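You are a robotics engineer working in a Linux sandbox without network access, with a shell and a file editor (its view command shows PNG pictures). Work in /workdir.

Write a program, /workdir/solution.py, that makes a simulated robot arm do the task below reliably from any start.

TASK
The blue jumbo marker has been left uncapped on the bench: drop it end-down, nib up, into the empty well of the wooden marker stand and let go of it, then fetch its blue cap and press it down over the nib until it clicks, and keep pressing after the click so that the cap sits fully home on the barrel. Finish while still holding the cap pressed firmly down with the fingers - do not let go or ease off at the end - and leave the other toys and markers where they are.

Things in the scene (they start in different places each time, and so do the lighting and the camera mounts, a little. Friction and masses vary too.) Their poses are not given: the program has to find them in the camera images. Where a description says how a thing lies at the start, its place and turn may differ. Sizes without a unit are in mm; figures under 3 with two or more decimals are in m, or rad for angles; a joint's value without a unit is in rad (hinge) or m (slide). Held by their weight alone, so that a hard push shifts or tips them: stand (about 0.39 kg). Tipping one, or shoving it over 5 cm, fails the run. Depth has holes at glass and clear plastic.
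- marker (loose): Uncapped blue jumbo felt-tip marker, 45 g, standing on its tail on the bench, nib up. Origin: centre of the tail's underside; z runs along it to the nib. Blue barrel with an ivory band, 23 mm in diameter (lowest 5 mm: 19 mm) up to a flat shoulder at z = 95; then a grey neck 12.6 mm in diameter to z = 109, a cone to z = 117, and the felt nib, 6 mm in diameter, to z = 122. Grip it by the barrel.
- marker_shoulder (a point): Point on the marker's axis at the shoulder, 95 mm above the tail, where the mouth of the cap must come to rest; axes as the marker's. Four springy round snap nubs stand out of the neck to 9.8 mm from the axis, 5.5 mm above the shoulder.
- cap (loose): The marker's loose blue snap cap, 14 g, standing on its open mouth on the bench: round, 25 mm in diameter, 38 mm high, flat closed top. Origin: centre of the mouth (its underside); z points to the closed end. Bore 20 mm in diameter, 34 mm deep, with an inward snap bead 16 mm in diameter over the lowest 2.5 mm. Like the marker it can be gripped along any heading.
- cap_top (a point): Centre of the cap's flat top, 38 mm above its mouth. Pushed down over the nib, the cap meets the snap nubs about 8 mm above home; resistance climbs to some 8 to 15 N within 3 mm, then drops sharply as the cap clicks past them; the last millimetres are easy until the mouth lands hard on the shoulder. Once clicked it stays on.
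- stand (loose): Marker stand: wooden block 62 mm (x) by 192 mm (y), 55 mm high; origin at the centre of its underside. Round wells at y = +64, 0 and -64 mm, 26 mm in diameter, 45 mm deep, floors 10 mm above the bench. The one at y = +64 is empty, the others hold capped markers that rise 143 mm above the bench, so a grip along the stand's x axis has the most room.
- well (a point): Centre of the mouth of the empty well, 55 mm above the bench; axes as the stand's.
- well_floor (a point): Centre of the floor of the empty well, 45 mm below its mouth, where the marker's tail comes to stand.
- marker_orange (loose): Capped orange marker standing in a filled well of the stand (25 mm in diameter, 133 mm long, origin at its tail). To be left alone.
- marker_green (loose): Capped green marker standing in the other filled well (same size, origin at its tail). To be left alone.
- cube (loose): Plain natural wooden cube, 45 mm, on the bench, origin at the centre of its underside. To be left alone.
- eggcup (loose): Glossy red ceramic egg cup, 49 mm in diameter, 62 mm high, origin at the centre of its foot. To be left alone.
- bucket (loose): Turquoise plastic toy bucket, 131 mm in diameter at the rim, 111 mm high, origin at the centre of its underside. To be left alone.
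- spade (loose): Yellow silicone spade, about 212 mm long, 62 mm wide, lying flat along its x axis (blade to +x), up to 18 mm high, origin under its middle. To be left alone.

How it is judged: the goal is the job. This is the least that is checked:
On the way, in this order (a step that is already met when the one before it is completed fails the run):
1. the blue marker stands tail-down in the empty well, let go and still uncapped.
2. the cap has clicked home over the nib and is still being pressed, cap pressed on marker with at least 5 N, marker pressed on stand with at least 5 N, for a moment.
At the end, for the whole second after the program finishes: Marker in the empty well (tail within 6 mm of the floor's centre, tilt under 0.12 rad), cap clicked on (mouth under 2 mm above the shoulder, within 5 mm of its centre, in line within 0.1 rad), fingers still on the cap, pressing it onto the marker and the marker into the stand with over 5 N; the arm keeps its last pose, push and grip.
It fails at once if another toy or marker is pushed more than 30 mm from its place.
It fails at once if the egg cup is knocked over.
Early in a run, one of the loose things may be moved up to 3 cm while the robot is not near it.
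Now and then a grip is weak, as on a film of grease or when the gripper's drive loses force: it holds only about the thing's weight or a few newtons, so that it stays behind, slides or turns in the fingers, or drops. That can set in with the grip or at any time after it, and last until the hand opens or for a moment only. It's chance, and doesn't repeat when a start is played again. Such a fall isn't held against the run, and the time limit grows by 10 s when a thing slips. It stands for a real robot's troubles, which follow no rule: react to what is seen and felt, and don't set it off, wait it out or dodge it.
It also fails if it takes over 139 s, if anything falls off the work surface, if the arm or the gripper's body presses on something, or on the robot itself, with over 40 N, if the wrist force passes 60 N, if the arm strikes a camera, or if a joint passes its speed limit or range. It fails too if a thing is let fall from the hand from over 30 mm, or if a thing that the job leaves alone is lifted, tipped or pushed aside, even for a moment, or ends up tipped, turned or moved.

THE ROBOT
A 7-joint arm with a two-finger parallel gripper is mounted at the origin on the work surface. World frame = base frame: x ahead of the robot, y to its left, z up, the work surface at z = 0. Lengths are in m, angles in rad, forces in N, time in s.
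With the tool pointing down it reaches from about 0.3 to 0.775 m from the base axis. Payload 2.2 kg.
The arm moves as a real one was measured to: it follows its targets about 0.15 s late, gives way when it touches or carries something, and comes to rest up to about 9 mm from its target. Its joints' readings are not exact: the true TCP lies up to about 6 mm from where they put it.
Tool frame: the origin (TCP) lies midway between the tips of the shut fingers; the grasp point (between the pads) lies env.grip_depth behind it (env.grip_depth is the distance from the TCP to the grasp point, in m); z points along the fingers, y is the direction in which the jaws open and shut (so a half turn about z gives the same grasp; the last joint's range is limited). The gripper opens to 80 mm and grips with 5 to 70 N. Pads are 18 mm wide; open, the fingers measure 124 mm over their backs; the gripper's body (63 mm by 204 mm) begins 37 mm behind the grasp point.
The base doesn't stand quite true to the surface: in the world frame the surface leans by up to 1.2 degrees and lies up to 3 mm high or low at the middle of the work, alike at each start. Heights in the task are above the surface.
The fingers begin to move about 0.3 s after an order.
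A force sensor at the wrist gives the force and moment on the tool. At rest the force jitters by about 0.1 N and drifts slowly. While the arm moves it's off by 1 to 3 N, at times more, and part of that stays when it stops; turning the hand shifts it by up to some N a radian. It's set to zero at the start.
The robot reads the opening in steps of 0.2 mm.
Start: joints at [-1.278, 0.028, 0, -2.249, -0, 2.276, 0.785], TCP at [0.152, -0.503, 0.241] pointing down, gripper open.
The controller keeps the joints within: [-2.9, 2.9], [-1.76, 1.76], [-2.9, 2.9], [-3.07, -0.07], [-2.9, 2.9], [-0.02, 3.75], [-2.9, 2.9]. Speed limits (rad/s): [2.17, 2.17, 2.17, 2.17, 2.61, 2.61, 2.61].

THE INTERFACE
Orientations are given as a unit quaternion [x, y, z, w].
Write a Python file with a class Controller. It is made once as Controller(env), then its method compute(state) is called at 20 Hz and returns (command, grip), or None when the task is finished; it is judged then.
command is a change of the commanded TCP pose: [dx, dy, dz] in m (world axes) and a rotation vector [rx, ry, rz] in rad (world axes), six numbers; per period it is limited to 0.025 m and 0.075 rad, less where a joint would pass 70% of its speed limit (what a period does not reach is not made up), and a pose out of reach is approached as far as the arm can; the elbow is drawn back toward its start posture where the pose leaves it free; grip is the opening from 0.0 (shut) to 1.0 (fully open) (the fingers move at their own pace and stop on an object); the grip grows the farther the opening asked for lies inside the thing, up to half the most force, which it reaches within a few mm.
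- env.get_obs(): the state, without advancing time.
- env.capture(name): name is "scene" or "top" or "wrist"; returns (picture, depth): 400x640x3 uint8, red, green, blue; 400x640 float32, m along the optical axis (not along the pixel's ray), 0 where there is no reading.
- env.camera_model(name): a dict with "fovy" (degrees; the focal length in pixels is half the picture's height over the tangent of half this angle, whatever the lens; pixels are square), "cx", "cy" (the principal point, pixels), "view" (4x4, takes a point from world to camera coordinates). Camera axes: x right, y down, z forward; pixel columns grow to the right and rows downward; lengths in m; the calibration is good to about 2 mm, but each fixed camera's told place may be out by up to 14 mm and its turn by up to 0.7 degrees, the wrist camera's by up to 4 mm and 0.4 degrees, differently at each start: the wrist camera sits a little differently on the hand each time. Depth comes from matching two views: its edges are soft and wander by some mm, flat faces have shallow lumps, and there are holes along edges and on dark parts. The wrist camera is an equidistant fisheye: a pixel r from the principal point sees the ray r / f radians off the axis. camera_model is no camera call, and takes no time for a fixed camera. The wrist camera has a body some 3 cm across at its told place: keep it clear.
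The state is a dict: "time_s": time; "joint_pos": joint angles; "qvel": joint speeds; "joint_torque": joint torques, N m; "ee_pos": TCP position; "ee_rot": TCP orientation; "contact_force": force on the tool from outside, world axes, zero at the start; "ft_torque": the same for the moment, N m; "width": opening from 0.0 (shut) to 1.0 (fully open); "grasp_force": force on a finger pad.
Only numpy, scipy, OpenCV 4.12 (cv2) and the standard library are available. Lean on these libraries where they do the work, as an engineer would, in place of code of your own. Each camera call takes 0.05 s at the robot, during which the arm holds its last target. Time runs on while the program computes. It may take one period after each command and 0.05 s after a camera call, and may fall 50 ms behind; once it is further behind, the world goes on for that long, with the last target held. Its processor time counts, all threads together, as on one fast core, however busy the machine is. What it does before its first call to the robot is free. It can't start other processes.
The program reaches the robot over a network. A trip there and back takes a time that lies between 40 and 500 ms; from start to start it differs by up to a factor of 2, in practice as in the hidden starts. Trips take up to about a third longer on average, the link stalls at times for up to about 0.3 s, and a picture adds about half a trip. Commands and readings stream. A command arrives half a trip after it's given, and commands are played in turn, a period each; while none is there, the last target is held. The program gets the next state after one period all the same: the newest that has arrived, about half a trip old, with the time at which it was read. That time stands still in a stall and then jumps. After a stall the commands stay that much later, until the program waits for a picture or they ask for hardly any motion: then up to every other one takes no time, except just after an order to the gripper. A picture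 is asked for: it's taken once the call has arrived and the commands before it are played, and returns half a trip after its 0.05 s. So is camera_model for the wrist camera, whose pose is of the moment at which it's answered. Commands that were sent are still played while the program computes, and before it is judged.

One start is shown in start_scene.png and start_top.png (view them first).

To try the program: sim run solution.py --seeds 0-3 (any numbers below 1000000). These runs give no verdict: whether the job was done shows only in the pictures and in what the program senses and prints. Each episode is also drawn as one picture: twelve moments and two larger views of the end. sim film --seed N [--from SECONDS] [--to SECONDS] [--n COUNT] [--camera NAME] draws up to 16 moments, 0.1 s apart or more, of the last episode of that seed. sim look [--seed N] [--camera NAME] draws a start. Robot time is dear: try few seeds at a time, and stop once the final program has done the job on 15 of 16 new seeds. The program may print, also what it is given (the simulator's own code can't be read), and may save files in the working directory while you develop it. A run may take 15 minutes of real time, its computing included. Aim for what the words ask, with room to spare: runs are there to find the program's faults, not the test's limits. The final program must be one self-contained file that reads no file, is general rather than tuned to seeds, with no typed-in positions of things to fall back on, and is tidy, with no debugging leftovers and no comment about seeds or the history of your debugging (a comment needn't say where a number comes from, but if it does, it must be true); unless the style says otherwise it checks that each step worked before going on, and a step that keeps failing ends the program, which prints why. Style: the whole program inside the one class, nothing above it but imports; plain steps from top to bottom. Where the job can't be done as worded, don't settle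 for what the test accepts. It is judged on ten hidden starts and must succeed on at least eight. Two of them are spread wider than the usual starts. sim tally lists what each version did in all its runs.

View /workdir/start_scene.png

View /workdir/start_top.png

```bash
cd /workdir; ls -la; sim --help; sim run --help; sim film --help; sim look --help; nproc; python3 -c "import cv2,scipy,numpy;print(cv2.__version__,scipy.__version__,numpy.__version__)"; python3 -c "import matplotlib"
```

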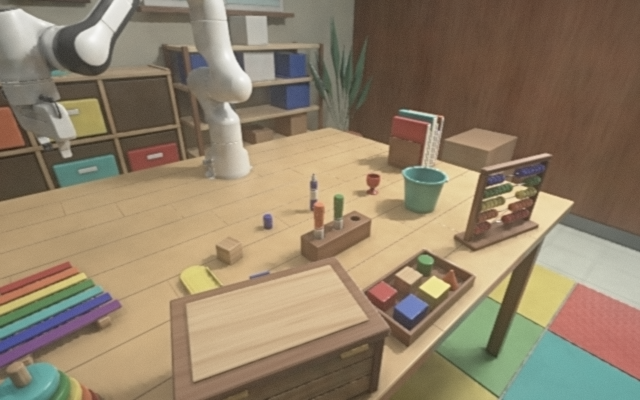

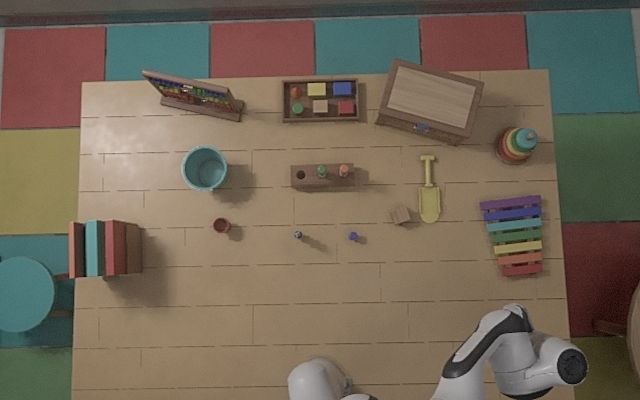

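```text
total 692
drwxr-xr-x  3 agent agent   4096 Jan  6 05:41 .
drwxr-xr-x 23 root  root    4096 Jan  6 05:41 ..
drwxr-xr-x  2 agent agent   4096 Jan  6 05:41 pics
-rw-r--r--  1 agent agent 357435 Jan  1  1970 start_scene.png
-rw-r--r--  1 agent agent 334990 Jan  1  1970 start_top.png
usage: sim [-h] {run,look,film,tally} ...

positional arguments:
  {run,look,film,tally}

options:
  -h, --help            show this help message and exit
usage: sim run [-h] [--seeds SEEDS] [--film] program

positional arguments:
  program

options:
  -h, --help     show this help message and exit
  --seeds SEEDS
  --film
usage: sim film [-h] [--seed SEED] [--from START] [--to STOP] [--n N]
                [--camera CAMERA]

options:
  -h, --help       show this help message and exit
  --seed SEED
  --from START
  --to STOP
  --n N
  --camera CAMERA
usage: sim look [-h] [--seed SEED] [--camera CAMERA]

options:
  -h, --help       show this help message and exit
  --seed SEED
  --camera CAMERA
4
4.12.0 1.16.1 2.3.5
Traceback (most recent call last):
  File "<string>", line 1, in <module>
    import matplotlib
ModuleNotFoundError: No module named 'matplotlib'
```

```bash
cd /workdir; mkdir -p d; cat > probe.py <<'E'
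import numpy as np, pickle, time, os
from scipy.spatial.transform import Rotation as R
class Controller:
    def __init__(s, env):
        s.env=env; s.g=s.run(); s.rec=[]
        print('grip_depth',env.grip_depth, [a for a in dir(env) if not a.startswith('_')])
    def compute(s, st):
        s.st=st
        return next(s.g,None)
    def cap(s,n):
        t=s.env.get_obs()['time_s']
        im,d=s.env.capture(n); t1=s.env.get_obs()['time_s']; m=s.env.camera_model(n); o=s.env.get_obs()
        print(n,t,t1,o['time_s'])
        s.rec.append((n,im,d,m,o))
    def go(s,p,rot=None,v=0.3):
        d=np.array(p)-s.p; rv=np.zeros(3) if rot is None else (rot*s.r.inv()).as_rotvec()
        n=int(max(np.linalg.norm(d)/v,np.linalg.norm(rv)/0.8)*20*1.5)+4
        u=np.linspace(0,1,n+1);u=np.diff(3*u*u-2*u**3)
        for k in u: yield np.r_[d*k,rv*k],1.0
        s.p=np.array(p,float); s.r=s.r if rot is None else rot
        for i in range(20):
            yield np.zeros(6),1.0
            if i%4==3: print(round(s.st['time_s'],2),np.round((s.st['ee_pos']-s.p)*1e3,1),np.round((R.from_quat(s.st['ee_rot'])*s.r.inv()).as_rotvec(),4),np.round(s.st['contact_force'],2))
    def run(s):
        print(s.st)
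        s.p=np.array(s.st['ee_pos']); s.r=R.from_quat(s.st['ee_rot']); print(s.r.as_matrix())
        for n in ['top','scene','wrist']: s.cap(n); print(s.rec[-1][3])
        dn=R.from_euler('x',np.pi)
        yield from s.go([0.42,0,0.3],dn)
        s.cap('wrist');s.cap('top');s.cap('scene')
        yield from s.go([0.55,0,0.22],dn)
        s.cap('wrist')
        yield from s.go([0.40,0,0.18],dn)
        s.cap('wrist')
        pickle.dump(s.rec,open('/workdir/d/p%d.pkl'%(time.time()*1000%1e8),'wb'))
E
sim run probe.py --seeds 0-1; ls d pics
```

```text
seed 0: ran (16.0 s)
  peaks (forces smoothed over 0.04 s; joint_speed as a share of its limit): {'wrist_N': 1.27, 'joint_speed': 0.4}
  printed:
    grip_depth 0.0088 ['Unreachable', 'camera_model', 'capture', 'get_obs', 'grip_depth']
    {'time_s': 0.0, 'joint_pos': array([-1.27807823e+00,  2.69711022e-02,  1.18573245e-04, -2.24999315e+00,
           -8.14964373e-08,  2.27612472e+00,  7.85403598e-01]), 'qvel': array([-1.79962623e-03, -6.57365318e-04, -1.57100669e-03,  4.42002959e-04,
            1.17869133e-03,  2.78801425e-03,  6.86867267e-05]), 'joint_torque': array([ -0.51557499, -29.20539668,  -0.44081125,  21.01354666,
             0.47688254,   2.31025331,   0.07892536]), 'ee_pos': array([ 0.15141074, -0.50218278,  0.2409705 ]), 'ee_rot': array([ 8.02702550e-01, -5.96379444e-01, -3.36011604e-04, -2.51594410e-04]), 'contact_force': array([0., 0., 0.]), 'ft_torque': array([-0.00429593, -0.00277877, -0.00646176]), 'grasp_force': 0.0, 'width': 1.0005093167701864}
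    [[ 2.88662893e-01 -9.57430769e-01 -2.39343273e-04]
     [-9.57430431e-01 -2.88662992e-01  8.04691776e-04]
     [-8.39526211e-04 -3.13012289e-06 -9.99999648e-01]]
    top 0.0 0.4417 0.4417
    {'fovy': 42.96306861885201, 'cx': 314.0128506595832, 'cy': 195.77989876153794, 'view': array([[-0.01306655, -0.99990751,  0.00377435, -0.00856921],
           [-0.99168347,  0.01247556, -0.12809473,  0.55142103],
           [ 0.12803579, -0.00541671, -0.99175476,  1.49967426],
           [ 0.        ,  0.        ,  0.        ,  1.        ]])}
    scene 0.4417 1.0833 1.0833
    {'fovy': 62.61011520540933, 'cx': 321.1190211947011, 'cy': 197.506687565931, 'view': array([[ 0.69015776,  0.72352504,  0.01392073, -0.36493586],
           [ 0.38107578, -0.34701361, -0.85694971, -0.13112772],
           [-0.61519389,  0.59673534, -0.515212  ,  1.26672134],
           [ 0.        ,  0.        ,  0.        ,  1.        ]])}
    wrist 1.0833 1.7417 2.1333
    {'fovy': 65.70646984690485, 'cx': 321.70893739428806, 'cy': 194.92554851086769, 'view': array([[-9.57177242e-01, -2.89502434e-01, -2.61402524e-04,
            -1.95875744e-02],
           [-2.67683070e-01,  8.84691613e-01,  3.81662840e-01,
             4.34889649e-01],
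           [-1.10261061e-01,  3.65388958e-01, -9.24301579e-01,
             5.40626983e-01],
           [ 0.00000000e+00,  0.00000000e+00,  0.00000000e+00,
             1.00000000e+00]])}
    5.38 [-11.8 -19.7  -2.1] [-0.0134 -0.0265 -0.0551] [-0.57  0.63  0.08]
    5.58 [-2.6 -3.4 -1.5] [-0.0031 -0.0249 -0.0155] [-0.65  0.41  0.27]
    5.78 [-0.   0.5 -1.5] [ 0.0021 -0.0223 -0.0022] [-0.29 -0.3   0.2 ]
    5.98 [-0.2 -0.8 -1.3] [ 0.0046 -0.0215  0.0024] [-0.5  -0.19  0.02]
    6.17 [-0.3 -0.4 -1.1] [ 0.0055 -0.0211  0.0056] [-0.54  0.02 -0.11]
    wrist 6.175 6.825 7.2167
    top 7.2167 7.8667 7.8667
    scene 7.8667 8.5167 8.5167
    9.67 [-50.1   0.1  26.9] [ 0.0114 -0.0046  0.0073] [ 0.19 -1.15  1.16]
    9.87 [-16.8   0.1   4.4] [0.0164 0.0058 0.0067] [-0.35 -0.32 -0.98]
    10.06 [-3.7  0.4 -3.1] [0.0185 0.0102 0.0061] [ 0.28  0.83 -0.45]
    10.26 [-2.1  0.8 -1.9] [0.0172 0.007  0.0067] [-0.77  0.04 -0.06]
    10.46 [-2.1  0.6 -2. ] [0.0158 0.0072 0.0066] [-0.43 -0.12 -0.02]
    wrist 10.4583 11.1 11.5
    12.66 [50.1 -1.8  3.9] [-0.0086  0.0569  0.0068] [-0.65 -0.84  0.34]
    12.86 [11.6 -2.2 -3.8] [-0.0135  0.0493  0.003 ] [-2.15 -0.31 -0.81]
    13.06 [-0.7 -2.5 -3.3] [-0.0156  0.0328  0.0018] [-0.77 -0.06  0.18]
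    13.25 [-0.2 -2.7 -2.3] [-0.0148  0.0276  0.0011] [-0.5  -0.13  0.08]
    13.46 [-0.2 -2.6 -2.2] [-0.0138  0.0274  0.0009] [-0.78 -0.01 -0.05]
    wrist 13.4583 14.1083 14.5083
seed 1: ran (17.5 s)
  peaks (forces smoothed over 0.04 s; joint_speed as a share of its limit): {'wrist_N': 1.27, 'joint_speed': 0.4}
  printed:
    grip_depth 0.0088 ['Unreachable', 'camera_model', 'capture', 'get_obs', 'grip_depth']
    {'time_s': 0.0, 'joint_pos': array([-1.27807595e+00,  2.69731927e-02,  1.15391963e-04, -2.24999542e+00,
            5.62903583e-07,  2.27613076e+00,  7.85399089e-01]), 'qvel': array([-1.53601299e-03,  1.21179274e-05,  1.86834003e-03,  2.00152596e-03,
            1.40497871e-03,  1.41965573e-03,  5.85153115e-04]), 'joint_torque': array([ -0.51113765, -29.17237867,  -0.42493828,  21.05285092,
             0.50629458,   2.32293455,   0.07840838]), 'ee_pos': array([ 0.15141041, -0.5021831 ,  0.24096895]), 'ee_rot': array([ 8.02703502e-01, -5.96378163e-01, -3.35218895e-04, -2.51259095e-04]), 'contact_force': array([0., 0., 0.]), 'ft_torque': array([ 0.00637653, -0.0145892 ,  0.00431636]), 'grasp_force': 0.0, 'width': 1.0005093167701864}
    [[ 2.88665949e-01 -9.57429847e-01 -2.38471886e-04]
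     [-9.57429511e-01 -2.88666048e-01  8.03207567e-04]
     [-8.37853635e-04 -3.53865342e-06 -9.99999649e-01]]
    top 0.0 0.5417 0.5417
    {'fovy': 42.96306861885201, 'cx': 314.0128506595832, 'cy': 195.77989876153794, 'view': array([[-0.01964525, -0.99978775, -0.0062056 ,  0.02249899],
           [-0.99056036,  0.02030537, -0.13556497,  0.53695545],
           [ 0.13566221,  0.00348381, -0.99074902,  1.51319451],
           [ 0.        ,  0.        ,  0.        ,  1.        ]])}
    scene 0.5417 1.3333 1.3333
    {'fovy': 62.61011520540933, 'cx': 321.1190211947011, 'cy': 197.506687565931, 'view': array([[ 0.70228334,  0.71155493,  0.02208361, -0.3792114 ],
           [ 0.35538917, -0.32354208, -0.87693732, -0.12879648],
           [-0.6168441 ,  0.62370675, -0.48009713,  1.2582189 ],
           [ 0.        ,  0.        ,  0.        ,  1.        ]])}
    wrist 1.3333 2.1167 2.6083
    {'fovy': 65.70646984690485, 'cx': 321.70893739428806, 'cy': 194.92554851086769, 'view': array([[-9.57177209e-01, -2.89502541e-01, -2.61284654e-04,
            -1.95899626e-02],
           [-2.67683139e-01,  8.84691638e-01,  3.81662733e-01,
             4.34889253e-01],
           [-1.10261175e-01,  3.65388812e-01, -9.24301623e-01,
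             5.40627758e-01],
           [ 0.00000000e+00,  0.00000000e+00,  0.00000000e+00,
             1.00000000e+00]])}
    5.86 [-17.7 -30.2  -2.8] [-0.0192 -0.0266 -0.0812] [0.54 0.48 0.28]
    6.06 [-6.1 -9.7 -1.7] [-0.0072 -0.0258 -0.0306] [0.98 0.19 0.93]
    6.26 [-0.5  0.5 -1.5] [ 0.0006 -0.0235 -0.0054] [0.28 1.59 0.26]
    6.46 [-0.1 -0.5 -1.5] [ 0.0035 -0.0216 -0.0004] [-0.25  0.56 -0.1 ]
    6.66 [-0.3 -0.6 -1.1] [ 0.0053 -0.0214  0.0047] [ 0.23  0.53 -0.13]
    wrist 6.6583 7.4417 7.9333
    top 7.9333 8.725 8.725
    scene 8.725 9.5083 9.5083
    10.66 [-70.9   0.2  41. ] [ 0.0084 -0.0088  0.0074] [-0.6  -0.2   0.29]
    10.86 [-31.5   0.1  14.3] [0.0142 0.0003 0.0071] [-0.    1.43  0.47]
    11.06 [-7.6  0.2 -1.5] [0.018  0.01   0.0063] [-0.05  0.58 -0.06]
    11.26 [-2.5  0.6 -2.2] [0.0178 0.0078 0.0064] [0.29 0.41 0.48]
    11.46 [-2.1  0.8 -1.9] [0.0164 0.0071 0.0068] [0.22 0.33 0.02]
    wrist 11.4583 12.2417 12.7333
    13.88 [74.2 -1.4  9.2] [-0.0035  0.0563  0.007 ] [ 1.44 -1.06  0.33]
    14.08 [28.3 -2.  -0.7] [-0.0116  0.0546  0.0049] [ 0.88  0.3  -0.07]
    14.28 [ 1.9 -2.4 -4.5] [-0.0149  0.0412  0.002 ] [-1.44  0.49  0.19]
    14.48 [-0.4 -2.6 -2.4] [-0.0154  0.0285  0.0015] [-0.22  0.89 -0.28]
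    14.68 [-0.2 -2.7 -2.3] [-0.0143  0.0274  0.0009] [ 0.12  0.67 -0.11]
    wrist 14.6833 15.4667 15.9583
seed 0 drawn, picture: /workdir/pics/film_2_0.png
seed 1 drawn, picture: /workdir/pics/film_2_1.png
2 run
d:
p15073515.pkl
p15073971.pkl

pics:
film_2_0.png
film_2_1.png
```

```bash
cd /workdir; cat > v.py <<'E'
import pickle,glob,numpy as np,cv2
from scipy.spatial.transform import Rotation as R
np.set_printoptions(precision=4,suppress=True)
for k,f in enumerate(sorted(glob.glob('d/p*.pkl'))):
    rec=pickle.load(open(f,'rb')); rows=[]
    for n,im,d,m,o in rec:
        if n=='wrist':
            T=np.eye(4);T[:3,:3]=R.from_quat(o['ee_rot']).as_matrix();T[:3,3]=o['ee_pos']
            print(np.linalg.inv(m['view']@T)[:3], d[d>0].min())
    for i in [3,6,7]:
        n,im,d,m,o=rec[i]
        dc=cv2.applyColorMap(np.clip(d/0.6*255,0,255).astype(np.uint8),cv2.COLORMAP_TURBO);dc[d==0]=0
        rows.append(np.hstack([im[...,::-1],dc]))
    cv2.imwrite(f'v{k}.png',np.vstack(rows))
E
python3 v.py
```

View /workdir/v0.png

View /workdir/v1.png

View /workdir/pics/film_2_1.png

```text
[[ 0.0009 -0.9246 -0.3809  0.0837]
 [ 1.      0.0009  0.0001  0.0191]
 [ 0.0003 -0.3809  0.9246 -0.0928]] 0.050002195
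[[ 0.0009 -0.9246 -0.3809  0.0837]
 [ 1.      0.0009  0.0001  0.0191]
 [ 0.0003 -0.3809  0.9246 -0.0928]] 0.05000022
[[ 0.0009 -0.9246 -0.3809  0.0837]
 [ 1.      0.0009  0.0001  0.0191]
 [ 0.0003 -0.3809  0.9246 -0.0928]] 0.05000093
[[ 0.0009 -0.9246 -0.3809  0.0837]
 [ 1.      0.0009  0.0001  0.0191]
 [ 0.0003 -0.3809  0.9246 -0.0928]] 0.050000247
[[ 0.0009 -0.9246 -0.3809  0.0837]
 [ 1.      0.0009  0.0001  0.0191]
 [ 0.0003 -0.3809  0.9246 -0.0928]] 0.0500002
[[ 0.0009 -0.9246 -0.3809  0.0837]
 [ 1.      0.0009  0.0001  0.0191]
 [ 0.0003 -0.3809  0.9246 -0.0928]] 0.050000284
[[ 0.0009 -0.9246 -0.3809  0.0837]
 [ 1.      0.0009  0.0001  0.0191]
 [ 0.0003 -0.3809  0.9246 -0.0928]] 0.050000038
[[ 0.0009 -0.9246 -0.3809  0.0837]
 [ 1.      0.0009  0.0001  0.0191]
 [ 0.0003 -0.3809  0.9246 -0.0928]] 0.05000149
```

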